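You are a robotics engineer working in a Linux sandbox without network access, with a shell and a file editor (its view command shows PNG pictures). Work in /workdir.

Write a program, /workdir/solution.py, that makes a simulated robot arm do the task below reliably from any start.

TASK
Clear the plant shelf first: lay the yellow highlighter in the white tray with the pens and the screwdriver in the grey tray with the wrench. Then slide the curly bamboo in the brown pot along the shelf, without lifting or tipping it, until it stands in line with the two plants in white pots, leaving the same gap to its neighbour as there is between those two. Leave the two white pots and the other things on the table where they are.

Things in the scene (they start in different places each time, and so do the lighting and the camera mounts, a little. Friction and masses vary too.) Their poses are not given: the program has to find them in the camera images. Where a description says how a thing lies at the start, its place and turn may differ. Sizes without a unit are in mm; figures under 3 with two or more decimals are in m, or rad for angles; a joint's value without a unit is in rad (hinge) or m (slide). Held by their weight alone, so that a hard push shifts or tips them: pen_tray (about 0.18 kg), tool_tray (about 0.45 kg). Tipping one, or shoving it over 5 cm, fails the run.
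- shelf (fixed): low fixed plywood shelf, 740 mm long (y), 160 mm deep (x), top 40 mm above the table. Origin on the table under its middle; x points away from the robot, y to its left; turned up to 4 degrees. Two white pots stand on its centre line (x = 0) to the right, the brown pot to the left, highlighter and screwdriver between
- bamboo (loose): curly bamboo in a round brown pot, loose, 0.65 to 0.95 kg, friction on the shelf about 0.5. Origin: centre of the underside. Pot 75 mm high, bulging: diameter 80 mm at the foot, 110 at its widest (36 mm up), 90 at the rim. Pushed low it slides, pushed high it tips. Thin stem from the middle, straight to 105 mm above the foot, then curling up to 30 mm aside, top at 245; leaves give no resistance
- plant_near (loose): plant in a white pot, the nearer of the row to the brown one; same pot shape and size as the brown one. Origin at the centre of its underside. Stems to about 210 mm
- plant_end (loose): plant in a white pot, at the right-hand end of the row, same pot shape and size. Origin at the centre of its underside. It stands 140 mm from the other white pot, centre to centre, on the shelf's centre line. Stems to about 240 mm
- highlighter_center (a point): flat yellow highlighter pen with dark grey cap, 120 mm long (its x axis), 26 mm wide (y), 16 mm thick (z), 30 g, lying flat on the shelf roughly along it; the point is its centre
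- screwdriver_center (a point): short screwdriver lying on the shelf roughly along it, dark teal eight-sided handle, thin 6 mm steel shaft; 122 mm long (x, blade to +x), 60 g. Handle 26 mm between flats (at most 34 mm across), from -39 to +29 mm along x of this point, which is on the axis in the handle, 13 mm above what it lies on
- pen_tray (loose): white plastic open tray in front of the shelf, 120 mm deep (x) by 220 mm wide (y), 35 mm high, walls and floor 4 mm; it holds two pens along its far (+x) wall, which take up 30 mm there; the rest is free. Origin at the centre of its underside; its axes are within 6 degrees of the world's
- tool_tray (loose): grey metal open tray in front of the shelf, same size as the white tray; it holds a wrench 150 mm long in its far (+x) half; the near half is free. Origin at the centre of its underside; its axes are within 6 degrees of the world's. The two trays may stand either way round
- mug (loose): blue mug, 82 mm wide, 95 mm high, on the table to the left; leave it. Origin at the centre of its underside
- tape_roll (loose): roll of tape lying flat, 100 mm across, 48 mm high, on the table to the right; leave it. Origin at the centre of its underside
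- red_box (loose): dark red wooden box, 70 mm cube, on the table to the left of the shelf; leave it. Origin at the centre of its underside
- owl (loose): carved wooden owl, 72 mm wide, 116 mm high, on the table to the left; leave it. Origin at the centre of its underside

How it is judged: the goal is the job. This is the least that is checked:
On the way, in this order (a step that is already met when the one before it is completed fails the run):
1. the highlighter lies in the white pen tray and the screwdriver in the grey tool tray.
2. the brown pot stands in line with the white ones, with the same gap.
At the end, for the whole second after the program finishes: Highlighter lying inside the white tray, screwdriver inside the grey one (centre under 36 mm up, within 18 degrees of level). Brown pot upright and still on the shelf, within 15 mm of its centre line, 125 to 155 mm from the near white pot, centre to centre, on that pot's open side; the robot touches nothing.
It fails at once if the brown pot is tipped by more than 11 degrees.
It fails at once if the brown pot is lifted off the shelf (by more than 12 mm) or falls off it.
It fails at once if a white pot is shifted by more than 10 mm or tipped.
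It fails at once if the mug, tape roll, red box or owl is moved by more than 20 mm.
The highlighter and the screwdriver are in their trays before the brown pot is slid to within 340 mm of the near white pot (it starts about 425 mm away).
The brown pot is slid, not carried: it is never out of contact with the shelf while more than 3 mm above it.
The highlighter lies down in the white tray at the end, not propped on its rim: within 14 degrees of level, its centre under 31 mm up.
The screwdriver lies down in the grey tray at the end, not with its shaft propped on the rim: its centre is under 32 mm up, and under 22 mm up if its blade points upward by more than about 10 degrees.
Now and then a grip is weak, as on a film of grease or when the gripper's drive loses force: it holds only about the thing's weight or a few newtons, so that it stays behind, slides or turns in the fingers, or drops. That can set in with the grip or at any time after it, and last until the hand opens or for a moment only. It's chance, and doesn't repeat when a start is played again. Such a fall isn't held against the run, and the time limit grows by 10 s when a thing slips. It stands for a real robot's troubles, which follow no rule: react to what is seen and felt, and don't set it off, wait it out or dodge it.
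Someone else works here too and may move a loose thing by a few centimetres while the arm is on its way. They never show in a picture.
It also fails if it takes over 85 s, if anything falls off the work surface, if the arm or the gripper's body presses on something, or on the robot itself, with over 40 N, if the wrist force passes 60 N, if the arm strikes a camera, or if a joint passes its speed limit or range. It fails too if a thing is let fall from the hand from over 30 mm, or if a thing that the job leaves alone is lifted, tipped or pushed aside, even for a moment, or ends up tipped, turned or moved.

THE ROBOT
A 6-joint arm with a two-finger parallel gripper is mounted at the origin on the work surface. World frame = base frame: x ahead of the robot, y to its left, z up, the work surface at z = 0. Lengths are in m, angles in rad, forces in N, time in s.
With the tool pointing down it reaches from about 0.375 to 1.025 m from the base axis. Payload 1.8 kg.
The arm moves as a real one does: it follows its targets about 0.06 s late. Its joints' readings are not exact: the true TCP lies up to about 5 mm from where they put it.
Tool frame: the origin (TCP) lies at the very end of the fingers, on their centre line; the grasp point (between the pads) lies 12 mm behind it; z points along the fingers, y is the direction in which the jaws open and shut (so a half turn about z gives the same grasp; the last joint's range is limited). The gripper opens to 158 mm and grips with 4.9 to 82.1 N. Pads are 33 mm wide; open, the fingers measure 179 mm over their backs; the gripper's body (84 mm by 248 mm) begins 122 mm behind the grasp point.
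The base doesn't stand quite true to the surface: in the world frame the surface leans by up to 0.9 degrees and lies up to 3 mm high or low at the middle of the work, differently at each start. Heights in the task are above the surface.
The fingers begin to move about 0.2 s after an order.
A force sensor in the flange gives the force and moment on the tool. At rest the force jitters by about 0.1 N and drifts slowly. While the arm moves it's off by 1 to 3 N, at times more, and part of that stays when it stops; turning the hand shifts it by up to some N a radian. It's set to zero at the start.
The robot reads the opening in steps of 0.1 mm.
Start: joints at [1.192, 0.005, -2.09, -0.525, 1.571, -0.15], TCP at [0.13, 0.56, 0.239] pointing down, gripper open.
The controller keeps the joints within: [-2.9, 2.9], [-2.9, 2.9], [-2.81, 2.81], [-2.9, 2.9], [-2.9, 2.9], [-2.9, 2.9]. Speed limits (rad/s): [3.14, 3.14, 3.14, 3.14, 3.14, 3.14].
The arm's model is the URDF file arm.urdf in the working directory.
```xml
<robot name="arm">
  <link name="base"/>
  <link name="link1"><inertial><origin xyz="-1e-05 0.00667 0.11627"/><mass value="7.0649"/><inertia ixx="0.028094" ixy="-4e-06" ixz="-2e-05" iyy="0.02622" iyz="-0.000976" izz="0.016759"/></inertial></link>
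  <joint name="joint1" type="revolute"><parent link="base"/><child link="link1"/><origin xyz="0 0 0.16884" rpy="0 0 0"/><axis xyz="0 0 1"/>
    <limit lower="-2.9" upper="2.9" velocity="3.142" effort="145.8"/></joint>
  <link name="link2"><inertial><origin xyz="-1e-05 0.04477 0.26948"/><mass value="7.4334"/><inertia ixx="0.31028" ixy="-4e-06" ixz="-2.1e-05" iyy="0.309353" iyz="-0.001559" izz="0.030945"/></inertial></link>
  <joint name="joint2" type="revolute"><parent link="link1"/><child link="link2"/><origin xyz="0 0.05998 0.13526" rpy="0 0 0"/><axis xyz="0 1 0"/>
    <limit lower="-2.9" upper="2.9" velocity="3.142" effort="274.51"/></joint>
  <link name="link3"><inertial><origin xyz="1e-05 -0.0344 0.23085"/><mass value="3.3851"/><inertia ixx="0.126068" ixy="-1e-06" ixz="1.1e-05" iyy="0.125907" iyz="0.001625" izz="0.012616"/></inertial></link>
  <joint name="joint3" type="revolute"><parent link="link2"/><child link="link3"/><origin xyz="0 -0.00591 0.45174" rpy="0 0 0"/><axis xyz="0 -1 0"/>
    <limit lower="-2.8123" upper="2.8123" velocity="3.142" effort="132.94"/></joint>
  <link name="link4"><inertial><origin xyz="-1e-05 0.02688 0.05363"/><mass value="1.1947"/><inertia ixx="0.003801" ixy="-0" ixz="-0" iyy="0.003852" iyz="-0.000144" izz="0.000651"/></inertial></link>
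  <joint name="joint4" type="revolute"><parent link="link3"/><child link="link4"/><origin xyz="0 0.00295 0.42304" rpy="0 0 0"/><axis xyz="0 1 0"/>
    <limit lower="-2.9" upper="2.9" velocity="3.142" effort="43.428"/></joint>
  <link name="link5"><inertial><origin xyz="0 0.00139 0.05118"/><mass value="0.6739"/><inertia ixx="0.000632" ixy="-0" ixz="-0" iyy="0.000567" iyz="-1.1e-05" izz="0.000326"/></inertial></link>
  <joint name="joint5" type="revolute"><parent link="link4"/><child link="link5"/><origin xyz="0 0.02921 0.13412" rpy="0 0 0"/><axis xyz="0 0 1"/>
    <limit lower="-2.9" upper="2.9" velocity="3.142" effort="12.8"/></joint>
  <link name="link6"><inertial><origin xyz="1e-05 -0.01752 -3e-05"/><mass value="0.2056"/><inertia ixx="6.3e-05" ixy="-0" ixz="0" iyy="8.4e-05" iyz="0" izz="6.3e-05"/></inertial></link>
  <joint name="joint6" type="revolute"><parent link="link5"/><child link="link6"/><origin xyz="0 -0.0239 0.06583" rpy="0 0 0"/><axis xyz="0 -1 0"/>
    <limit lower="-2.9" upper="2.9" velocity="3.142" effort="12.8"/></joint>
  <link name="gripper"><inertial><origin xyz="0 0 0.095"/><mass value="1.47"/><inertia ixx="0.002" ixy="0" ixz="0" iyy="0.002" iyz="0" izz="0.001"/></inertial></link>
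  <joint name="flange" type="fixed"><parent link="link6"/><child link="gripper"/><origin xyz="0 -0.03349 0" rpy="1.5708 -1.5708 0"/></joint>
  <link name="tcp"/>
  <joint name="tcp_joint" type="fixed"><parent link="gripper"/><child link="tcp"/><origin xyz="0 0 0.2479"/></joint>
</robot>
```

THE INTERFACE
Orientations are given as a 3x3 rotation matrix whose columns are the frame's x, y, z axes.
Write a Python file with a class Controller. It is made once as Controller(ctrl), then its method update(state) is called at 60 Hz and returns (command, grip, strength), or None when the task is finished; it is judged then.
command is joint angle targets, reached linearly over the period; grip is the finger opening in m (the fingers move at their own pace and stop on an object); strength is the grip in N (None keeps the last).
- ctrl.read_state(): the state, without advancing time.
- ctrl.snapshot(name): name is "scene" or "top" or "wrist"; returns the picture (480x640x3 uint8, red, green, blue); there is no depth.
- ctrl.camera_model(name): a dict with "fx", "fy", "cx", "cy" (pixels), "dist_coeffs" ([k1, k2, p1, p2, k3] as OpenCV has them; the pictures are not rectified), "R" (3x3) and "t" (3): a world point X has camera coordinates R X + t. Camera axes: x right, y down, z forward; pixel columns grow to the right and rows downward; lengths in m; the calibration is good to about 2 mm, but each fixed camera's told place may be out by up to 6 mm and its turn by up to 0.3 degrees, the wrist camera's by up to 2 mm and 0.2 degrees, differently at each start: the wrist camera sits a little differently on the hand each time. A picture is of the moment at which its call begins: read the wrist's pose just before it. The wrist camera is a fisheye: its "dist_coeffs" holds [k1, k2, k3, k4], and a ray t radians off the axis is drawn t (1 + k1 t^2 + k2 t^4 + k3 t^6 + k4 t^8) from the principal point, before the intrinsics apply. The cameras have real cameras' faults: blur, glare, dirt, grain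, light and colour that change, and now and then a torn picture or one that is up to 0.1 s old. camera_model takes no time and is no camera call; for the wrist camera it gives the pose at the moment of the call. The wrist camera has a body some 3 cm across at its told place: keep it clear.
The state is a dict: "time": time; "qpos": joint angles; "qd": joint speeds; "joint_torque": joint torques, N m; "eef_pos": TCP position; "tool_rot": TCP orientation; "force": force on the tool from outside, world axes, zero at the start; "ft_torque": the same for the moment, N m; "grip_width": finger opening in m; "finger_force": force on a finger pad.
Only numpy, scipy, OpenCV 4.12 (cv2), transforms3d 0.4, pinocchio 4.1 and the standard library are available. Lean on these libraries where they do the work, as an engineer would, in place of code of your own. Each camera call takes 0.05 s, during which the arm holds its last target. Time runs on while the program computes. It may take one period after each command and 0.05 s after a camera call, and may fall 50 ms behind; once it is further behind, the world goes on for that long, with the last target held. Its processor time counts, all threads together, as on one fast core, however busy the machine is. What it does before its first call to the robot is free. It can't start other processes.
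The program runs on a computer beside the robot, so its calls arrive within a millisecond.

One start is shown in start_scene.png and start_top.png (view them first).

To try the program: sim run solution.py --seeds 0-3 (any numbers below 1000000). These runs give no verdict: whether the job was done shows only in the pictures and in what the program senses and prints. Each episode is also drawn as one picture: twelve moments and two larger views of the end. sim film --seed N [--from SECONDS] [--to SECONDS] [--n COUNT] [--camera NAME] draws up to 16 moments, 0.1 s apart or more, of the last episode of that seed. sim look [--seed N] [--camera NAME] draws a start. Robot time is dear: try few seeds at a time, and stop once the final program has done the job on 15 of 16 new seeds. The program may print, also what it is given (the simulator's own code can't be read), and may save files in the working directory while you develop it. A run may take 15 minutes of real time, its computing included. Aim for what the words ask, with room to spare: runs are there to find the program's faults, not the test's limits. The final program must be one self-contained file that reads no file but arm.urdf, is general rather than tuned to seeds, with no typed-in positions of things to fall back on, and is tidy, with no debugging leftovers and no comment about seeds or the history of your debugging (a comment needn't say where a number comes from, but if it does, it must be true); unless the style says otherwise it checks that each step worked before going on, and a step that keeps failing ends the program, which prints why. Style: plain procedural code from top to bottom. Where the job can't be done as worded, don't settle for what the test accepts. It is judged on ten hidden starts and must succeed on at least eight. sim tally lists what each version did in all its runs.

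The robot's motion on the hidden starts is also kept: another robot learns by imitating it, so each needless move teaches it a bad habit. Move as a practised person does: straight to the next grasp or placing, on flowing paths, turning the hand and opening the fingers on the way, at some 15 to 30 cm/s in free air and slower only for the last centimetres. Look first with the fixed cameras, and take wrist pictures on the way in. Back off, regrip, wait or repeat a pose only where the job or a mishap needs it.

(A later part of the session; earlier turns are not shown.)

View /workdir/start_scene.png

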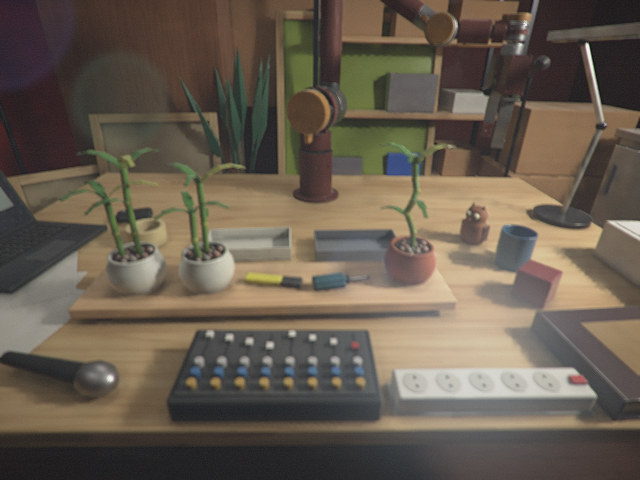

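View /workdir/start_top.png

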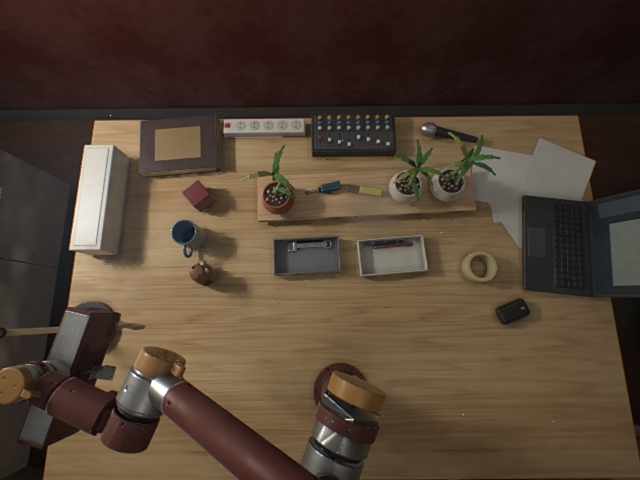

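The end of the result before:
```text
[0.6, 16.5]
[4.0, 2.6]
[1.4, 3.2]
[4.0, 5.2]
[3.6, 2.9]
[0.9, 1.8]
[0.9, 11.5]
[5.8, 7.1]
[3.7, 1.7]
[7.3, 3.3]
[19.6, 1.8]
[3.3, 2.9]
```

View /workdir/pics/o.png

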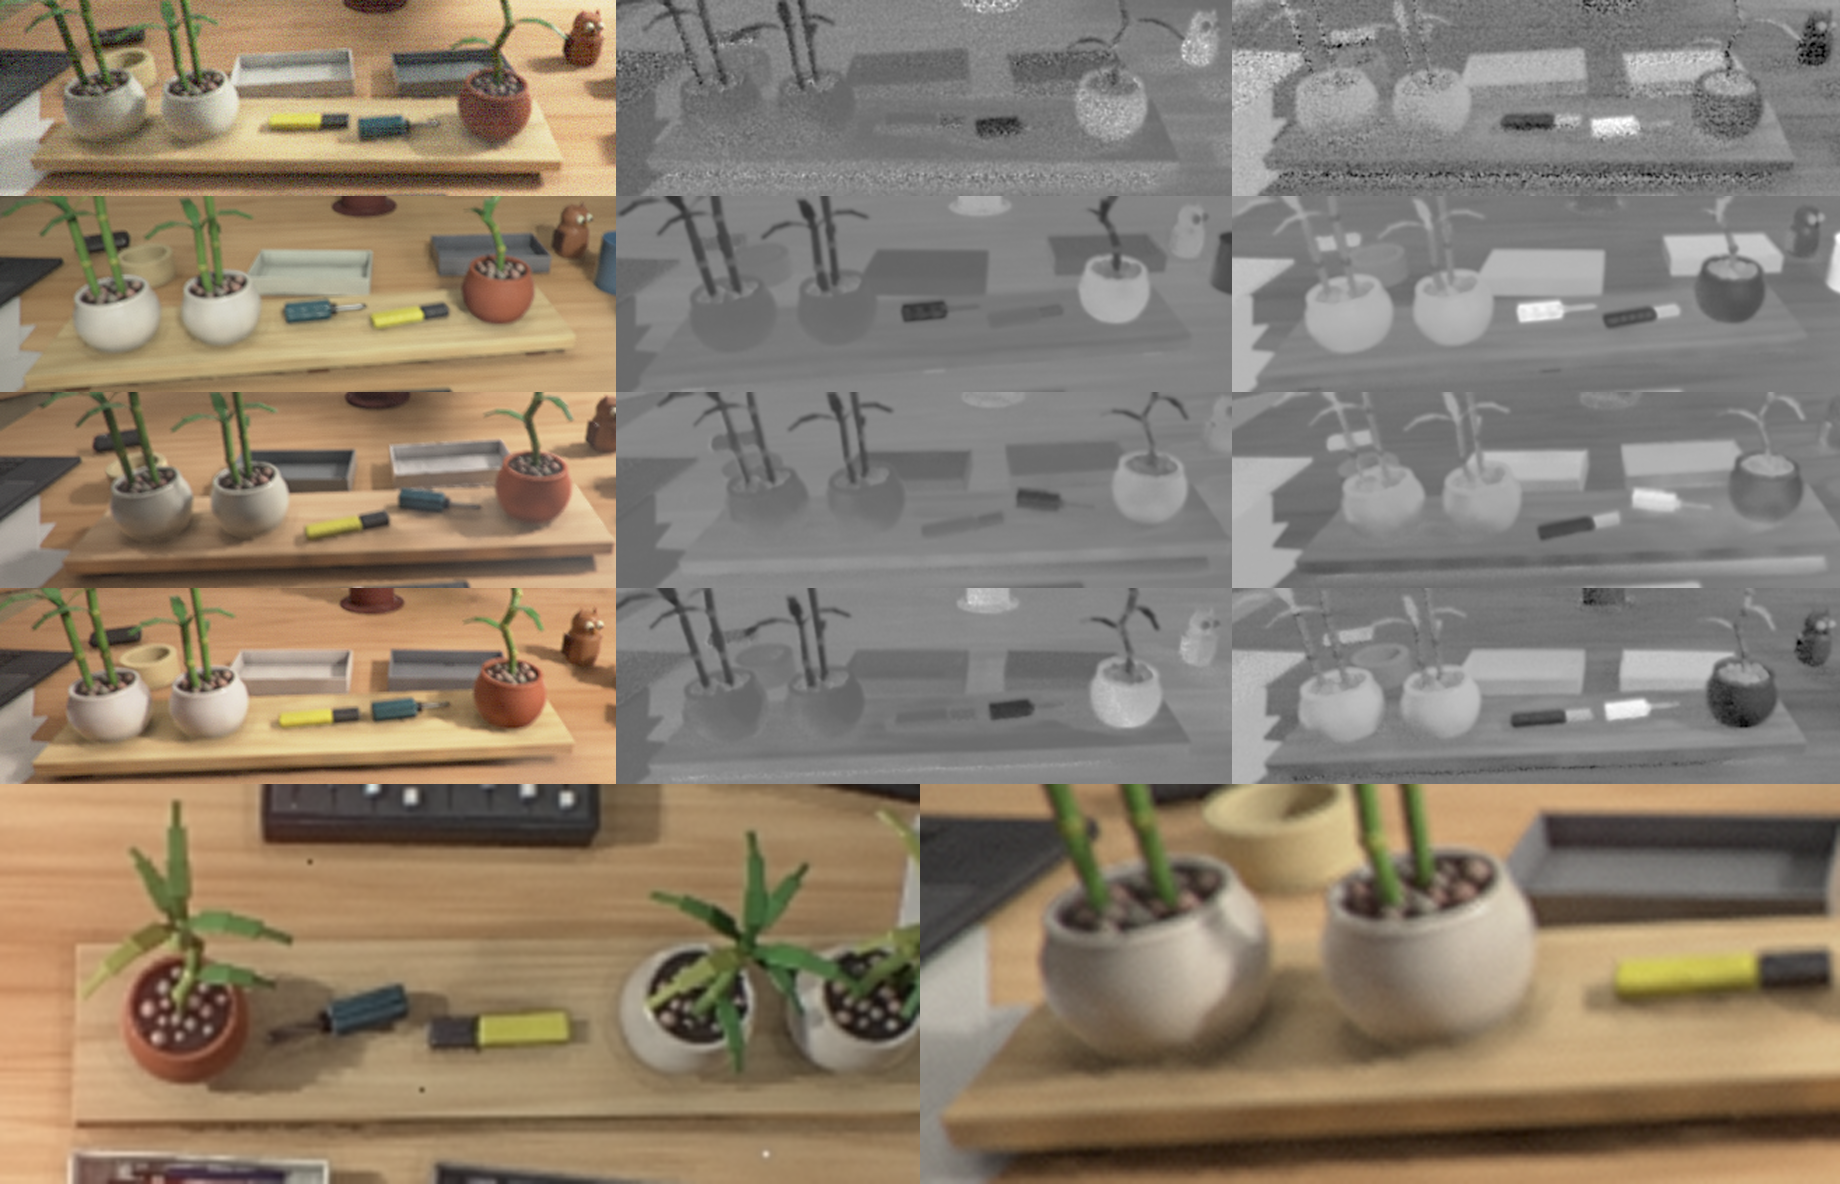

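```bash
cd /workdir; cat > vis.py <<'E'
import cv2
import numpy as np
cv2.setNumThreads(1)
SHELF_TOP = 0.040
POT_PITCH = 0.140

def block(x0, x1, half_y, z0, z1):
    return np.array([[x, y, z] for x in (x0, x1) for y in (-half_y, half_y) for z in (z0, z1)])

def turned(profile):
    a = np.linspace(0, 2 * np.pi, 32, endpoint=False)
    return np.vstack([np.c_[r * np.cos(a), r * np.sin(a), np.full(32, z)] for r, z in profile])

def rod(x0, x1, radius, z):
    a = np.pi / 8 + np.arange(8) * np.pi / 4
    return np.vstack([np.c_[np.full(8, x), radius * np.cos(a), z + radius * np.sin(a)] for x in (x0, x1)])

POT_BODY = turned([(0.040, 0), (0.050, 0.014), (0.055, 0.036), (0.052, 0.057), (0.045, 0.075)])
POT_SOIL = turned([(0.040, 0.075)])
SHAPES = {
    "highlighter": (0.010, [(block(-0.060, 0.022, 0.013, 0, 0.016), "yellow"), (block(0.022, 0.060, 0.013, 0, 0.016), "dark")]),
    "screwdriver": (0.013, [(rod(-0.039, 0.029, 0.014, 0.013), "teal"), (rod(0.029, 0.083, 0.003, 0.013), "neutral")]),
    "tray": (0.035, [(block(-0.060, 0.060, 0.110, 0, 0.035), "neutral")]),
    "white pot": (0.075, [(POT_SOIL, "dark"), (POT_BODY, "neutral")]),
    "brown pot": (0.075, [(POT_SOIL, "not red"), (POT_BODY, "red")]),
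}

def plan_view(view, origin, size, res):
    image, cam = view
    K = np.array([[cam["fx"], 0, cam["cx"]], [0, cam["fy"], cam["cy"]], [0, 0, 1]])
    H = np.c_[cam["R"][:, :2] * res, cam["R"] @ origin + cam["t"]]
    lens = cv2.fisheye if len(cam["dist_coeffs"]) == 4 else cv2
    maps = lens.initUndistortRectifyMap(K, np.asarray(cam["dist_coeffs"]), np.linalg.inv(H), np.eye(3), size, cv2.CV_32FC1)
    return cv2.remap(image, *maps, cv2.INTER_LINEAR, borderMode=cv2.BORDER_REPLICATE)

def channel(logs, name):
    r, g, b = cv2.split(logs)
    if name == "yellow": return np.minimum(r, g) - b
    if name == "teal": return np.minimum(g, b) - r
    if name == "neutral": return b - (r + g) / 2
    if name == "red": return r - g
    if name == "not red": return g - r
    return -(r + g + b) / 9

def slopes(image):
    return cv2.merge([cv2.Sobel(image, cv2.CV_32F, 1, 0, scale=1 / 8), cv2.Sobel(image, cv2.CV_32F, 0, 1, scale=1 / 8)])

def rot2(a):
    return np.array([[np.cos(a), -np.sin(a)], [np.sin(a), np.cos(a)]])

def match(view, kind, pose, reach, turns, res):
    """pose = x,y,z,yaw"""
    height, parts = SHAPES[kind]
    eye = -view[1]["R"].T @ view[1]["t"]
    plane = pose[2] + height
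    outlines = []
    for turn in turns:
        row = []
        for points, _ in parts:
            xy = points[:, :2] @ rot2(pose[3] + turn).T + pose[:2]
            scale = (plane - eye[2]) / (points[:, 2:] + pose[2] - eye[2])
            row.append(eye[:2] + (xy - eye[:2]) * scale)
        outlines.append(row)
    every = np.vstack([o for row in outlines for o in row])
    corner = every.min(0) - 4 * res
    size = np.ceil((every.max(0) - corner) / res).astype(int) + 5
    steps = np.ceil(np.broadcast_to(reach, 2) / res).astype(int)
    plan = plan_view(view, np.r_[corner - steps * res, plane], tuple(size + 2 * steps), res)
    logs = np.log(cv2.GaussianBlur(plan.astype(np.float32), (0, 0), 1.0) + 8)
    logs -= np.median(logs[::4, ::4].reshape(-1, 3), axis=0)
    edges = []
    for _, name in parts:
        g = slopes(channel(logs, name))
        edges.append(g / (np.hypot(g[..., :1], g[..., 1:]) + 0.04))
    scores = []
    for row in outlines:
        total, length = 0, 0
        for outline, edge in zip(row, edges):
            mask = np.zeros(size[::-1] * 4, np.uint8)
            hull = cv2.convexHull(np.round((outline - corner) / res * 4 + 1.5).astype(np.int32))
            cv2.fillConvexPoly(mask, hull, 255)
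            kernel = slopes(cv2.resize(mask, tuple(size), interpolation=cv2.INTER_AREA)) / 255
            total = total + cv2.matchTemplate(edge, kernel, cv2.TM_CCORR)
            length += cv2.arcLength(hull, True) / 4
        scores.append(total / length)
    return np.array(scores), steps

def vertex(values, i):
    if i == 0 or i == len(values) - 1:
        return float(i)
    a, b, c = values[i - 1:i + 2]
    return i + 0.5 * (a - c) / min(a - 2 * b + c, -1e-9)

def peaks(view, kind, pose, reach, turns, res, count=1, apart=0.08):
    scores, steps = match(view, kind, pose, reach, turns, res)
    found = []
    left = scores.max(0)
    for _ in range(count):
        v, u = np.unravel_index(left.argmax(), left.shape)
        k = scores[:, v, u].argmax()
        shift = np.array([vertex(scores[k, v], u), vertex(scores[k, :, u], v)]) - steps
        near = scores[:, max(v-2,0):v+3, max(u-2,0):u+3].max((1,2))
        turn = np.interp(vertex(near, k), np.arange(len(turns)), turns)
        found.append((pose + np.r_[shift * res, 0, turn], float(scores[k, v, u])))
        cv2.circle(left, (int(u), int(v)), int(apart / res), -1, -1)
    return found

def refine(view, kind, pose):
    turns = [0] if "pot" in kind else np.radians([-2.4,-1.2,0,1.2,2.4]) if kind=="tray" else np.radians([-8, -4, 0, 4, 8])
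    return peaks(view, kind, pose, 0.010, turns, 0.0015 if kind!='tray' else 0.002)[0]

def project(view,P):
    cam=view[1]; K = np.array([[cam["fx"], 0, cam["cx"]], [0, cam["fy"], cam["cy"]], [0, 0, 1]])
    Q=(P@cam['R'].T+cam['t']).reshape(-1,1,3)
    if len(cam['dist_coeffs'])==4: return cv2.fisheye.projectPoints(Q,np.zeros(3),np.zeros(3),K,cam['dist_coeffs'])[0].reshape(-1,2)
    return cv2.projectPoints(Q,np.zeros(3),np.zeros(3),K,cam['dist_coeffs'])[0].reshape(-1,2)
def draw(img,view,kind,pose,s,col=(255,0,255)):
    for pts,_ in SHAPES[kind][1]:
        P=np.c_[pts[:,:2]@rot2(pose[3]).T+pose[:2],pts[:,2]+pose[2]]
        uv=(project(view,P)+.5)*s-.5
        cv2.polylines(img,[cv2.convexHull(np.round(uv*16).astype('i4'))],True,col,1,cv2.LINE_AA,4)
E
cat > t1.py <<'E'
from vis import *
import pickle,glob,time
np.set_printoptions(precision=4,suppress=True,linewidth=200)
D=[pickle.load(open(f,'rb')) for f in sorted(glob.glob('data/cap_*'))]
T=[];S=[]
for d in D:
    t0=time.process_time()
    v=(d['top'][0],d['top_m']); sv=(d['scene'][0],d['scene_m'])
    c=np.array([.62,0,.04,0])
    W=sorted([refine(v,'white pot',p) for p,s in peaks(v,'white pot',c,(.22,.55),[0],.004,5)],key=lambda a:-a[1])
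    B=sorted([refine(v,'brown pot',p) for p,s in peaks(v,'brown pot',c,(.22,.55),[0],.004,3)],key=lambda a:-a[1])
    Tr=sorted([refine(v,'tray',p) for p,s in peaks(v,'tray',np.array([.42,0,0,0]),(.15,.4),np.radians([-4,0,4]),.004,3,.15)],key=lambda a:-a[1])
    mid=(W[0][0]+W[1][0])/2; near=max(W[:2],key=lambda a:a[0][1])[0]; mid=(near+B[0][0])/2; mid[3]=np.pi/2
    I={k:[refine(v,k,p) for p,s in peaks(v,k,mid,(.08,.16),np.radians(np.r_[-30:31:10,150:211:10]),.003,2,.05)] for k in ['highlighter','screwdriver']}
    print('t',round(time.process_time()-t0,3),'W',np.round([s for p,s in W],2),'B',np.round([s for p,s in B],2),'T',np.round([s for p,s in Tr],2),{k:np.round([s for p,s in x],2) for k,x in I.items()})
    P=[p for p,s in sorted(W[:2],key=lambda a:a[0][1])]+[B[0][0]]
    Q=[refine(sv,k,refine(sv,k,p)[0]) for k,p in zip(['white pot']*2+['brown pot'],P)]
    for X in P,[q[0] for q in Q]:
        u=(X[1]-X[0])[:2]; L=np.linalg.norm(u); u/=L; r=(X[2]-X[1])[:2]
        print('   near',X[1][:2],'pitch %.4f ang %.2f brown along %.4f across %.4f'%(L,np.degrees(np.arctan2(-u[0],u[1])),r@u,r[0]*u[1]-r[1]*u[0]))
    print('   scene scores',np.round([q[1] for q in Q],2),'trays',Tr[0][0],Tr[1][0],[x[0][0]-near for x in I.values()])
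    im=cv2.resize(v[0][...,::-1],None,fx=3,fy=3,interpolation=cv2.INTER_CUBIC)
    for k,p in [('white pot',W[0]),('white pot',W[1]),('brown pot',B[0]),('tray',Tr[0]),('tray',Tr[1])]+[(k,x[0]) for k,x in I.items()]: draw(im,v,k,p[0],3)
    T.append(im[450:930,630:1500])
cv2.imwrite('pics/o.png',np.vstack([np.hstack([T[i],T[j]]) for i,j in [(0,1),(2,7),(8,9)]]))
E
python t1.py
```

View /workdir/pics/o.png

```text
t 0.223 W [0.42 0.36 0.26 0.15 0.15] B [0.21 0.13 0.12] T [0.58 0.46 0.25] {'highlighter': array([0.5 , 0.31]), 'screwdriver': array([0.4 , 0.16])}
   near [ 0.633  -0.2585] pitch 0.1393 ang -2.75 brown along 0.4314 across -0.0081
   near [ 0.6133 -0.2647] pitch 0.1392 ang -0.06 brown along 0.4414 across 0.0109
   scene scores [0.36 0.34 0.36] trays [ 0.4324 -0.1524  0.      0.0904] [0.4334 0.1448 0.     0.0798] [array([0.0035, 0.1565, 0.    , 1.5437]), array([0.0303, 0.2714, 0.    , 1.6546])]
t 0.169 W [0.45 0.4  0.29 0.21 0.17] B [0.32 0.17 0.11] T [0.65 0.59 0.22] {'highlighter': array([0.44, 0.34]), 'screwdriver': array([0.37, 0.23])}
   near [ 0.6483 -0.2461] pitch 0.1395 ang -2.38 brown along 0.4187 across -0.0010
   near [ 0.6486 -0.2375] pitch 0.1359 ang 0.20 brown along 0.4132 across 0.0143
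   scene scores [0.35 0.33 0.34] trays [ 0.4332 -0.1898  0.      0.0499] [ 0.4438  0.1167  0.     -0.0945] [array([-0.0164,  0.2957,  0.    ,  1.3867]), array([-0.0114,  0.1502,  0.    ,  1.6364])]
t 0.164 W [0.41 0.37 0.25 0.17 0.14] B [0.3  0.12 0.06] T [0.58 0.58 0.16] {'highlighter': array([0.39, 0.27]), 'screwdriver': array([0.3 , 0.16])}
   near [ 0.632  -0.2058] pitch 0.1394 ang 3.20 brown along 0.4012 across -0.0090
   near [ 0.6456 -0.2163] pitch 0.1383 ang 3.76 brown along 0.4022 across -0.0031
   scene scores [0.41 0.37 0.34] trays [0.3456 0.2515 0.     0.0126] [ 0.4078 -0.0988  0.     -0.0848] [array([-0.0102,  0.2664,  0.    ,  1.8365]), array([-0.0209,  0.1166,  0.    ,  1.7163])]
t 0.167 W [0.43 0.35 0.24 0.16 0.14] B [0.33 0.13 0.09] T [0.6  0.59 0.18] {'highlighter': array([0.5 , 0.29]), 'screwdriver': array([0.27, 0.16])}
   near [ 0.6381 -0.239 ] pitch 0.1397 ang -3.35 brown along 0.4330 across -0.0085
   near [ 0.6221 -0.2496] pitch 0.1456 ang -4.17 brown along 0.4494 across -0.0083
   scene scores [0.37 0.31 0.4 ] trays [ 0.4287  0.129   0.     -0.0279] [ 0.4308 -0.1611  0.      0.0838] [array([0.0266, 0.2849, 0.    , 1.5802]), array([0.0316, 0.1359, 0.    , 1.326 ])]
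Traceback (most recent call last):
  File "/workdir/t1.py", line 12, in <module>
    Tr=sorted([refine(v,'tray',p) for p,s in peaks(v,'tray',np.array([.42,0,0,0]),(.15,.4),np.radians([-4,0,4]),.004,3,.15)],key=lambda a:-a[1])
               ~~~~~~^^^^^^^^^^^^
  File "/workdir/vis.py", line 110, in refine
    return peaks(view, kind, pose, 0.010, turns, 0.0015 if kind!='tray' else 0.002)[0]
           ~~~~~^^^^^^^^^^^^^^^^^^^^^^^^^^^^^^^^^^^^^^^^^^^^^^^^^^^^^^^^^^^^^^^^^^^
  File "/workdir/vis.py", line 95, in peaks
    scores, steps = match(view, kind, pose, reach, turns, res)
                    ~~~~~^^^^^^^^^^^^^^^^^^^^^^^^^^^^^^^^^^^^^
  File "/workdir/vis.py", line 68, in match
    plan = plan_view(view, np.r_[corner - steps * res, plane], tuple(size + 2 * steps), res)
  File "/workdir/vis.py", line 34, in plan_view
    return cv2.remap(image, *maps, cv2.INTER_LINEAR, borderMode=cv2.BORDER_REPLICATE)
           ~~~~~~~~~^^^^^^^^^^^^^^^^^^^^^^^^^^^^^^^^^^^^^^^^^^^^^^^^^^^^^^^^^^^^^^^^^
cv2.error: OpenCV(4.12.0) /io/opencv/modules/imgproc/src/imgwarp.cpp:1713: error: (-215:Assertion failed) dst.cols < SHRT_MAX && dst.rows < SHRT_MAX && src.cols < SHRT_MAX && src.rows < SHRT_MAX in function 'remap'
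```

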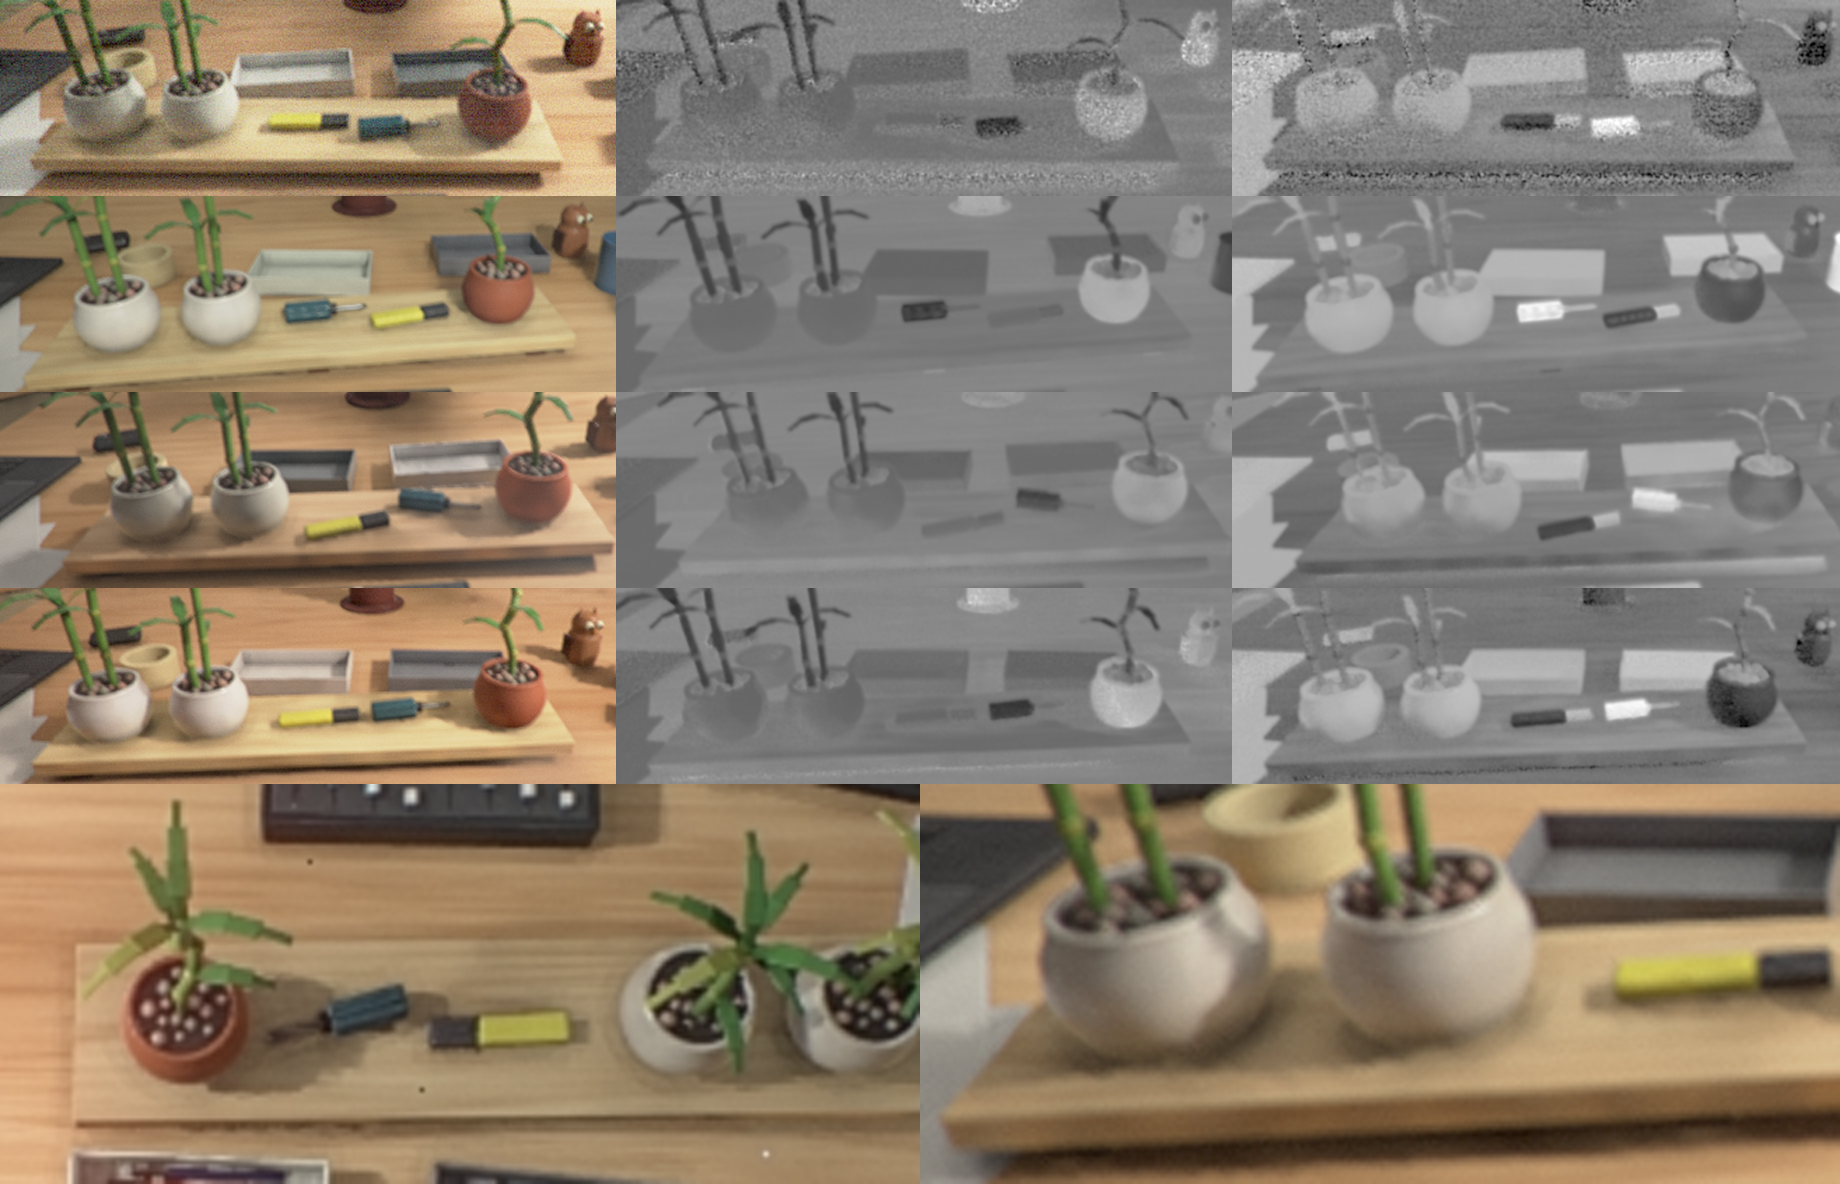

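```bash
cd /workdir; sed -i 's|return i + 0.5 \* (a - c) / min(a - 2 \* b + c, -1e-9)|return i + np.clip(0.5 * (a - c) / min(a - 2 * b + c, -1e-9), -1, 1)|' vis.py; python t1.py | tail -32
```

View /workdir/pics/o.png

```text
t 0.166 W [0.39 0.36 0.2  0.15 0.15] B [0.3  0.11 0.09] T [0.55 0.53 0.23] {'highlighter': array([0.52, 0.27]), 'screwdriver': array([0.32, 0.21])}
   near [ 0.6178 -0.2744] pitch 0.1393 ang 1.88 brown along 0.4107 across -0.0078
   near [ 0.6194 -0.2682] pitch 0.1408 ang 1.95 brown along 0.4132 across -0.0027
   scene scores [0.32 0.3  0.28] trays [ 0.4379  0.1305  0.     -0.027 ] [ 0.4289 -0.1745  0.     -0.0804] [array([-0.0105,  0.1493,  0.    ,  1.6539]), array([0.0019, 0.2685, 0.    , 1.8857])]
t 0.166 W [0.45 0.35 0.27 0.18 0.17] B [0.31 0.14 0.11] T [0.6  0.58 0.21] {'highlighter': array([0.51, 0.27]), 'screwdriver': array([0.38, 0.21])}
   near [ 0.6321 -0.1972] pitch 0.1396 ang -2.33 brown along 0.4015 across -0.0146
   near [ 0.6203 -0.1946] pitch 0.1406 ang -1.55 brown along 0.4120 across -0.0113
   scene scores [0.32 0.24 0.38] trays [0.4349 0.1235 0.     0.0212] [ 0.4352 -0.1672  0.     -0.1117] [array([0.0358, 0.1347, 0.    , 1.823 ]), array([-0.0125,  0.2536,  0.    ,  1.2366])]
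t 0.166 W [0.42 0.35 0.26 0.16 0.14] B [0.31 0.13 0.09] T [0.53 0.51 0.22] {'highlighter': array([0.49, 0.29]), 'screwdriver': array([0.33, 0.17])}
   near [ 0.6351 -0.2221] pitch 0.1385 ang -2.23 brown along 0.4415 across -0.0074
   near [ 0.641  -0.2265] pitch 0.1390 ang -0.74 brown along 0.4502 across -0.0048
   scene scores [0.4  0.27 0.36] trays [0.4259 0.1332 0.     0.0685] [ 0.4347 -0.1786  0.     -0.0049] [array([-0.0026,  0.153 ,  0.    ,  1.2733]), array([0.0087, 0.2705, 0.    , 1.2742])]
t 0.163 W [0.47 0.44 0.31 0.16 0.15] B [0.28 0.13 0.11] T [0.59 0.57 0.23] {'highlighter': array([0.44, 0.29]), 'screwdriver': array([0.44, 0.16])}
   near [ 0.6292 -0.2453] pitch 0.1403 ang -0.86 brown along 0.4331 across -0.0191
   near [ 0.6296 -0.247 ] pitch 0.1403 ang -0.35 brown along 0.4398 across -0.0153
   scene scores [0.36 0.3  0.37] trays [ 0.4326 -0.1855  0.     -0.0681] [ 0.431   0.1289  0.     -0.0103] [array([-0.0255,  0.1435,  0.    ,  1.5164]), array([0.0116, 0.2566, 0.    , 1.5532])]
t 0.163 W [0.46 0.42 0.26 0.17 0.13] B [0.38 0.17 0.09] T [0.58 0.57 0.21] {'highlighter': array([0.52, 0.38]), 'screwdriver': array([0.44, 0.22])}
   near [ 0.6231 -0.1016] pitch 0.1401 ang 1.45 brown along 0.4108 across -0.0174
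   near [ 0.6297 -0.0981] pitch 0.1393 ang 1.50 brown along 0.4079 across -0.0092
   scene scores [0.33 0.33 0.26] trays [ 0.4226 -0.0621  0.      0.0241] [ 0.4141  0.1929  0.     -0.0754] [array([0.0143, 0.2834, 0.    , 1.6823]), array([-0.022 ,  0.1426,  0.    ,  1.4539])]
t 0.165 W [0.44 0.4  0.24 0.19 0.14] B [0.34 0.11 0.08] T [0.6  0.56 0.19] {'highlighter': array([0.46, 0.24]), 'screwdriver': array([0.36, 0.28])}
   near [ 0.6456 -0.2318] pitch 0.1403 ang 1.15 brown along 0.4357 across -0.0038
   near [ 0.6372 -0.2317] pitch 0.1399 ang 1.43 brown along 0.4384 across 0.0011
   scene scores [0.42 0.36 0.34] trays [ 0.4339 -0.1485  0.     -0.0279] [ 0.4433  0.1441  0.     -0.0784] [array([-0.0028,  0.1546,  0.    ,  1.6803]), array([-0.0119,  0.264 ,  0.    ,  4.787 ])]
t 0.163 W [0.35 0.35 0.17 0.16 0.15] B [0.24 0.1  0.09] T [0.5  0.49 0.15] {'highlighter': array([0.43, 0.3 ]), 'screwdriver': array([0.33, 0.15])}
   near [ 0.6083 -0.2521] pitch 0.1406 ang -1.01 brown along 0.4121 across -0.0020
   near [ 0.6113 -0.2569] pitch 0.1422 ang -2.05 brown along 0.4163 across -0.0050
   scene scores [0.37 0.33 0.29] trays [0.4247 0.1193 0.     0.007 ] [ 0.4326 -0.1495  0.      0.0625] [array([0.0093, 0.2784, 0.    , 1.5174]), array([-0.0001,  0.1335,  0.    ,  1.7982])]
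t 0.163 W [0.44 0.38 0.29 0.13 0.13] B [0.35 0.13 0.11] T [0.58 0.57 0.25] {'highlighter': array([0.51, 0.27]), 'screwdriver': array([0.4 , 0.23])}
   near [ 0.5831 -0.1909] pitch 0.1386 ang -2.96 brown along 0.4422 across -0.0010
   near [ 0.5844 -0.1877] pitch 0.1399 ang -2.35 brown along 0.4489 across 0.0027
   scene scores [0.33 0.26 0.34] trays [ 0.3773  0.191   0.     -0.0303] [ 0.3532 -0.2373  0.      0.0751] [array([-0.0137,  0.1654,  0.    ,  1.7621]), array([0.0007, 0.283 , 0.    , 1.7963])]
```

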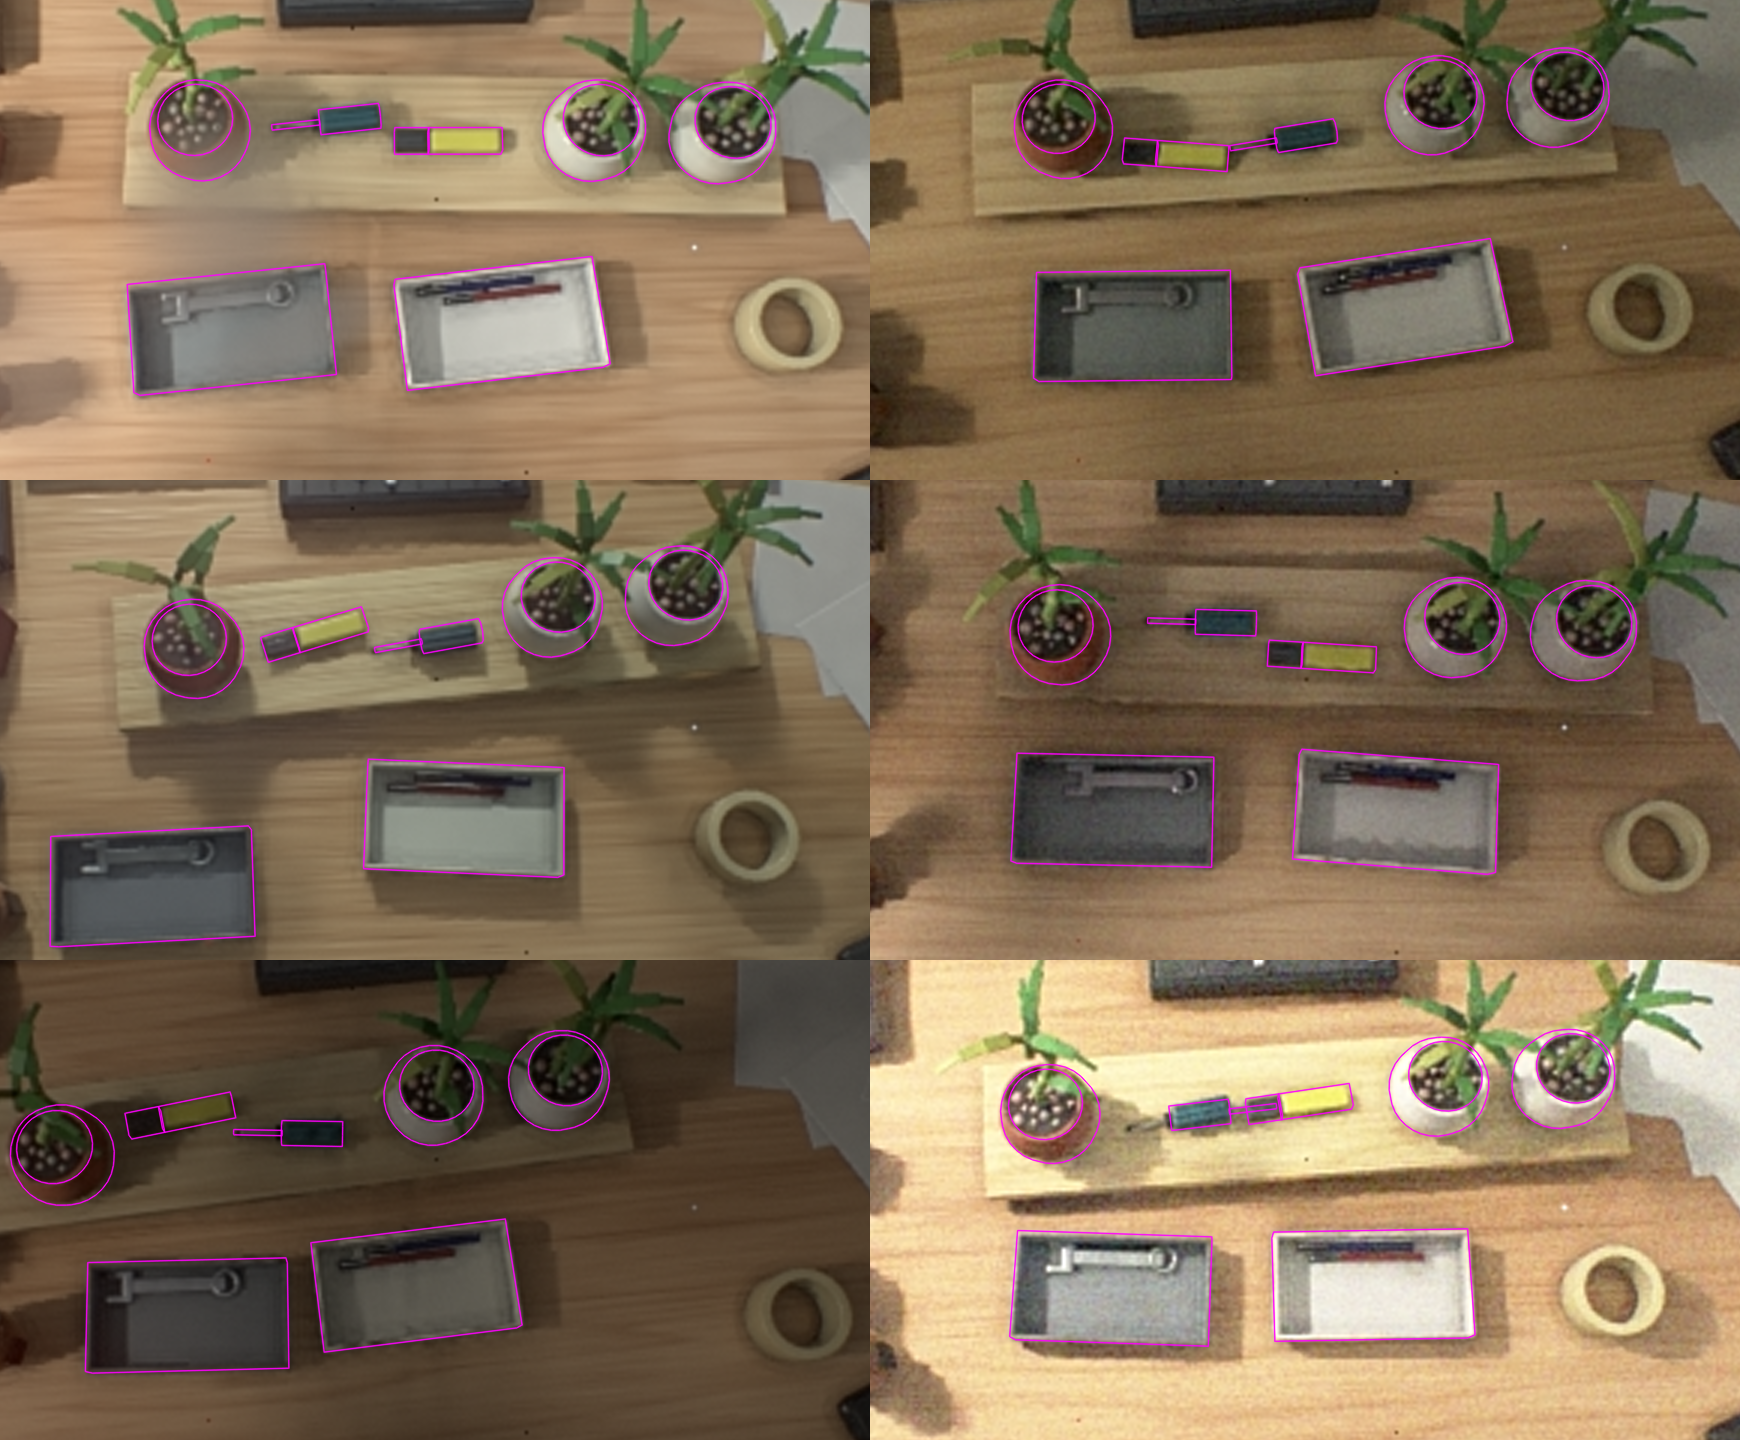

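```bash
cd /workdir; python - <<'E'
src=open('vis.py').read().split('def project')[0]
src=src.replace('import numpy as np\n','import numpy as np\nimport pinocchio as pin\nfrom types import SimpleNamespace\n')
src+='''
DT = 1 / 60
SMOOTHING = np.hanning(30)[1:-1] / np.hanning(30).sum()
def snap(arm, name):
    cam = arm.ctrl.camera_model(name)
    return arm.ctrl.snapshot(name), cam

def solve_joints(arm, pose):
    goal = pin.SE3(pin.rpy.rpyToMatrix(np.pi, -pose[4], pose[3]), pose[:3])
    q = arm.q
    for _ in range(3):
        J = pin.computeFrameJacobian(arm.model, arm.data, q, arm.tcp)
        pin.framesForwardKinematics(arm.model, arm.data, q)
        error = pin.log6(arm.data.oMf[arm.tcp].actInv(goal)).vector
        q = q + np.linalg.solve(J.T @ J + 1e-6 * np.eye(6), J.T @ error)
    return np.clip(arm.q + np.clip(q - arm.q, -2.5 * DT, 2.5 * DT), -2.8, 2.8)

def tick(arm):
    arm.trail = np.vstack([arm.trail[1:], arm.lead])
    arm.q = solve_joints(arm, SMOOTHING @ arm.trail)
    arm.state = yield arm.q, arm.opening, arm.strength
    arm.forces = np.vstack([arm.forces[1:], arm.state["force"]])

def wait(arm, seconds):
    for _ in range(round(seconds / DT)):
        yield from tick(arm)

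def go(arm, goal, speed, stop=None):
    start = arm.lead
    seconds = max(np.linalg.norm(goal[:3] - start[:3]) / speed, np.abs(goal[3:] - start[3:]).max() / 1.5)
    count = max(1, round(seconds / DT))
    for i in range(1, count + 1):
        arm.lead = start + (goal - start) * i / count
        yield from tick(arm)
        if stop and stop(arm):
            return False
    return True

def halt(arm, rise):
    arm.lead = SMOOTHING @ arm.trail
    arm.lead[2] = arm.state["eef_pos"][2] + rise
    arm.trail[-20:] = arm.lead
    arm.trail[:-20] = arm.lead
def touching(arm):
    return arm.forces[-1, 2] - arm.forces[:6, 2].mean() > 3.0
def up(p, z):
    return np.r_[p[:2], z, p[3:]]
def hand_yaw(a):
    return a % np.pi - np.pi

def task(ctrl):
    state = yield
    model = pin.buildModelFromUrdf("arm.urdf")
    R = state["tool_rot"]
    lead = np.r_[state["eef_pos"], np.arctan2(R[1, 0], R[0, 0]), 0]
    arm = SimpleNamespace(ctrl=ctrl, state=state, model=model, data=model.createData(), tcp=model.getFrameId("tcp"), q=state["qpos"],
        lead=lead, trail=np.tile(lead, (len(SMOOTHING), 1)), opening=0.06, strength=20, forces=np.zeros((14, 3)))
    v = snap(arm, "top")
    snap(arm, "scene")
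    c=np.array([.62,0,.04,0])
    best=lambda k,f: sorted([refine(v,k,p) for p,s in f],key=lambda a:-a[1])
    W=best('white pot',peaks(v,'white pot',c,(.22,.55),[0],.004,3))[:2]
    brown=best('brown pot',peaks(v,'brown pot',c,(.22,.55),[0],.004,1))[0][0]
    trays=[p for p,s in best('tray',peaks(v,'tray',np.array([.42,0,0,0]),(.15,.4),np.radians([-4,0,4]),.004,2,.15))]
    end,near=sorted([p for p,s in W],key=lambda p:p[1])
    mid=(near+brown)/2; mid[3]=np.pi/2
    I={k:refine(v,k,peaks(v,k,mid,(.08,.16),np.radians(np.r_[-30:31:10,150:211:10]),.003)[0][0])[0] for k in ['highlighter','screwdriver']}
    trays.sort(key=lambda p:-plan_view(v,p[:3]-[.04,.06,0],(10,30),.004).mean())
    jobs=sorted([('highlighter',trays[0]),('screwdriver',trays[1])],key=lambda j:j[1][1])
    along=(near-end)[:2]; along/=np.linalg.norm(along); yaw0=np.arctan2(-along[1],-along[0])
    def gate(y,z): 
        y=np.clip(y,near[1]+.14,brown[1]-.14)
        return np.array([near[0]+(y-near[1])*along[0]/along[1]-.18,y,z,yaw0,0])
    for kind,tray in jobs:
        item=I[kind]
        def grasp(): return np.r_[item[:3],hand_yaw(item[3]),np.clip((.145-(item[1]-near[1]))/.227,0,.2)]
        arm.opening=.06
        yield from go(arm,gate((arm.lead[1]+3*item[1])/4,max(.12,arm.lead[2]-.07)),.28)
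        yield from go(arm,up(grasp(),.125),.22)
        for h in (.06,.035):
            yield from go(arm,up(grasp(),.04+h),.11)
            w=snap(arm,'wrist')
            p,s=peaks(w,kind,item,.05,np.radians([-10,0,10,170,180,190]),.003)[0]
            item,s=refine(w,kind,p); print(kind,item,s,I[kind])
        yield from go(arm,up(grasp(),.04+.014),.1)
        yield from go(arm,up(grasp(),.04-.02),.025,touching)
        print('touch',arm.state['time'],arm.state['eef_pos'],arm.state['force'])
        halt(arm,.002); floor=arm.lead[2]-.04
        arm.opening=0
        yield from wait(arm,.3)
        snap(arm,'wrist')
        yield from wait(arm,.4)
        print('grip',arm.state['grip_width'],arm.state['finger_force'])
        tilt=arm.lead[4]
        def spot(): return np.r_[tray[:2]+rot2(tray[3])@[-.018,0],0,tray[3]-np.pi/2,tilt]
        yield from go(arm,up(arm.lead,.085),.15)
        g=gate(spot()[1],.09); g[4]=tilt
        yield from go(arm,g,.25)
        yield from go(arm,up(spot(),.085),.2)
        for h in (.065,.045):
            yield from go(arm,up(spot(),h),.1)
            w=snap(arm,'wrist')
            p,s=peaks(w,'tray',tray,.05,np.radians([-5,0,5]),.004)[0]
            print('tray',tray,end=' '); tray,s=refine(w,'tray',p); print(tray,s)
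        yield from go(arm,up(spot(),floor+.004+.012),.1)
        yield from go(arm,up(spot(),floor-.015),.025,touching)
        print('touch',arm.state['time'],arm.state['eef_pos'],arm.state['force'],arm.state['grip_width'])
        halt(arm,.0005)
        arm.opening=.042
        yield from wait(arm,.1)
        snap(arm,'wrist'); snap(arm,'top')
        yield from wait(arm,.2)
        yield from go(arm,up(arm.lead,.085),.18)
        snap(arm,'wrist')
    arm.opening=.07
    def behind(p,d,z): return np.r_[p[:2]+along*d,z,yaw0,.45]
    g=behind(brown,.11,.15); g[0]-=.18
    yield from go(arm,g,.28)
    yield from go(arm,behind(brown,.11,.14),.22)
    goal=2*near-end
    for d,z in ((.10,.11),(.085,.085)):
        yield from go(arm,behind(brown,d,z),.1)
        w=snap(arm,'wrist')
        p,s=peaks(w,'brown pot',brown,.05,[0],.003)[0]
        print('brown',brown,end=' '); p,s=refine(w,'brown pot',p); print(p,s)
        goal=goal+p-brown; brown=p
    yield from go(arm,behind(brown,.072,.065+floor),.08)
    yield from go(arm,behind(brown,.05,.065+floor),.04)
    for d in (.16,.04):
        yield from go(arm,behind(goal,.057+d,.065+floor),.12)
        snap(arm,'wrist'); snap(arm,'top'); snap(arm,'scene')
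    yield from go(arm,behind(goal,.057,.065+floor),.04)
    yield from wait(arm,.5)
    snap(arm,'wrist'); snap(arm,'top'); snap(arm,'scene')
    yield from go(arm,behind(goal,.10,.10),.1)
    yield from wait(arm,.5)
    snap(arm,'wrist'); snap(arm,'top'); snap(arm,'scene')

class Controller:
    def __init__(self, ctrl):
        self.task = task(ctrl)
        next(self.task)
    def update(self, state):
        try:
            return self.task.send(state)
        except StopIteration:
            return None
'''
open('proto.py','w').write(src)
E
cat > rec_tail.py <<'E'


import pickle as _pk, time as _tm
np.set_printoptions(precision=4, suppress=True, linewidth=200)
_Inner = Controller
class _Spy:
    def __init__(s, c): s.c = c; s.pics = []
    def read_state(s): return s.c.read_state()
    def camera_model(s, n): return s.c.camera_model(n)
    def snapshot(s, n):
        m = s.c.camera_model(n); st = s.c.read_state(); im = s.c.snapshot(n)
        s.pics.append((n, st, m, im)); return im
class Controller:
    def __init__(s, c):
        s.spy = _Spy(c); s.inner = _Inner(s.spy); s.log = []
    def update(s, st):
        try: r = s.inner.update(st)
        except Exception:
            import traceback; print(traceback.format_exc()); r = None
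        s.log.append((st, r))
        if r is None:
            for n in ('top', 'scene', 'wrist'): s.spy.snapshot(n)
            f = 'data/run_%d.pkl' % _tm.time_ns(); print('REC', f)
            _pk.dump((s.log, s.spy.pics), open('/workdir/' + f, 'wb'))
        return r
E
cat proto.py rec_tail.py > rec.py; time sim run rec.py --seeds 0; ls pics
```

```text
seed 0: ran (26.32 s, 0.17 s of it while the program computed)
  peaks (forces smoothed over 0.04 s; joint_speed as a share of its limit): {'wrist_N': 11.29, 'joint_speed': 0.37}
  printed:
    highlighter [ 0.636  -0.0989  0.04    1.5607] 0.5287681221961975 [ 0.6365 -0.1021  0.04    1.5437]
    highlighter [ 0.6355 -0.0998  0.04    1.56  ] 0.4420909285545349 [ 0.6365 -0.1021  0.04    1.5437]
    touch 4.9167 [ 0.6359 -0.1006  0.0448] [ -6.5286 -10.1009  10.0986]
    grip 0.02596 19.980278313159943
    tray [ 0.4324 -0.1524  0.      0.0904] [ 0.4306 -0.1526  0.      0.0987] 0.5006181597709656
    tray [ 0.4306 -0.1526  0.      0.0987] [ 0.4288 -0.1549  0.      0.0985] 0.3867550194263458
    touch 8.15 [ 0.4134 -0.1568  0.0184] [ -1.6105 -11.3028   4.6001] 0.025740000000000002
    screwdriver [0.6603 0.0182 0.04   1.6654] 0.542087197303772 [0.6633 0.0129 0.04   1.6546]
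    screwdriver [0.6602 0.0181 0.04   1.6668] 0.5123845338821411 [0.6633 0.0129 0.04   1.6546]
    touch 11.8167 [0.6609 0.0182 0.0458] [-11.9025 -11.4698  19.3818]
    grip 0.02596 19.96901035308838
    tray [0.4334 0.1448 0.     0.0798] [0.4293 0.1471 0.     0.0886] 0.387378066778183
    tray [0.4293 0.1471 0.     0.0886] [0.4297 0.1254 0.     0.0968] 0.39096447825431824
    touch 15.8667 [0.4124 0.1239 0.0099] [ -3.5037 -11.3902   9.1395] 0.02596
    brown [0.6456 0.1727 0.04   0.    ] [0.6437 0.177  0.04   0.    ] 0.5186061859130859
    brown [0.6437 0.177  0.04   0.    ] [0.6432 0.177  0.04   0.    ] 0.5416797399520874
    REC data/run_1799224686485052553.pkl
seed 0 drawn, picture: /workdir/pics/film_13_0.png
1 run
film_13_0.png
m_scene.png
m_top.png
o.png
w.png

real	0m30.099s
user	0m0.025s
sys	0m0.000s
```

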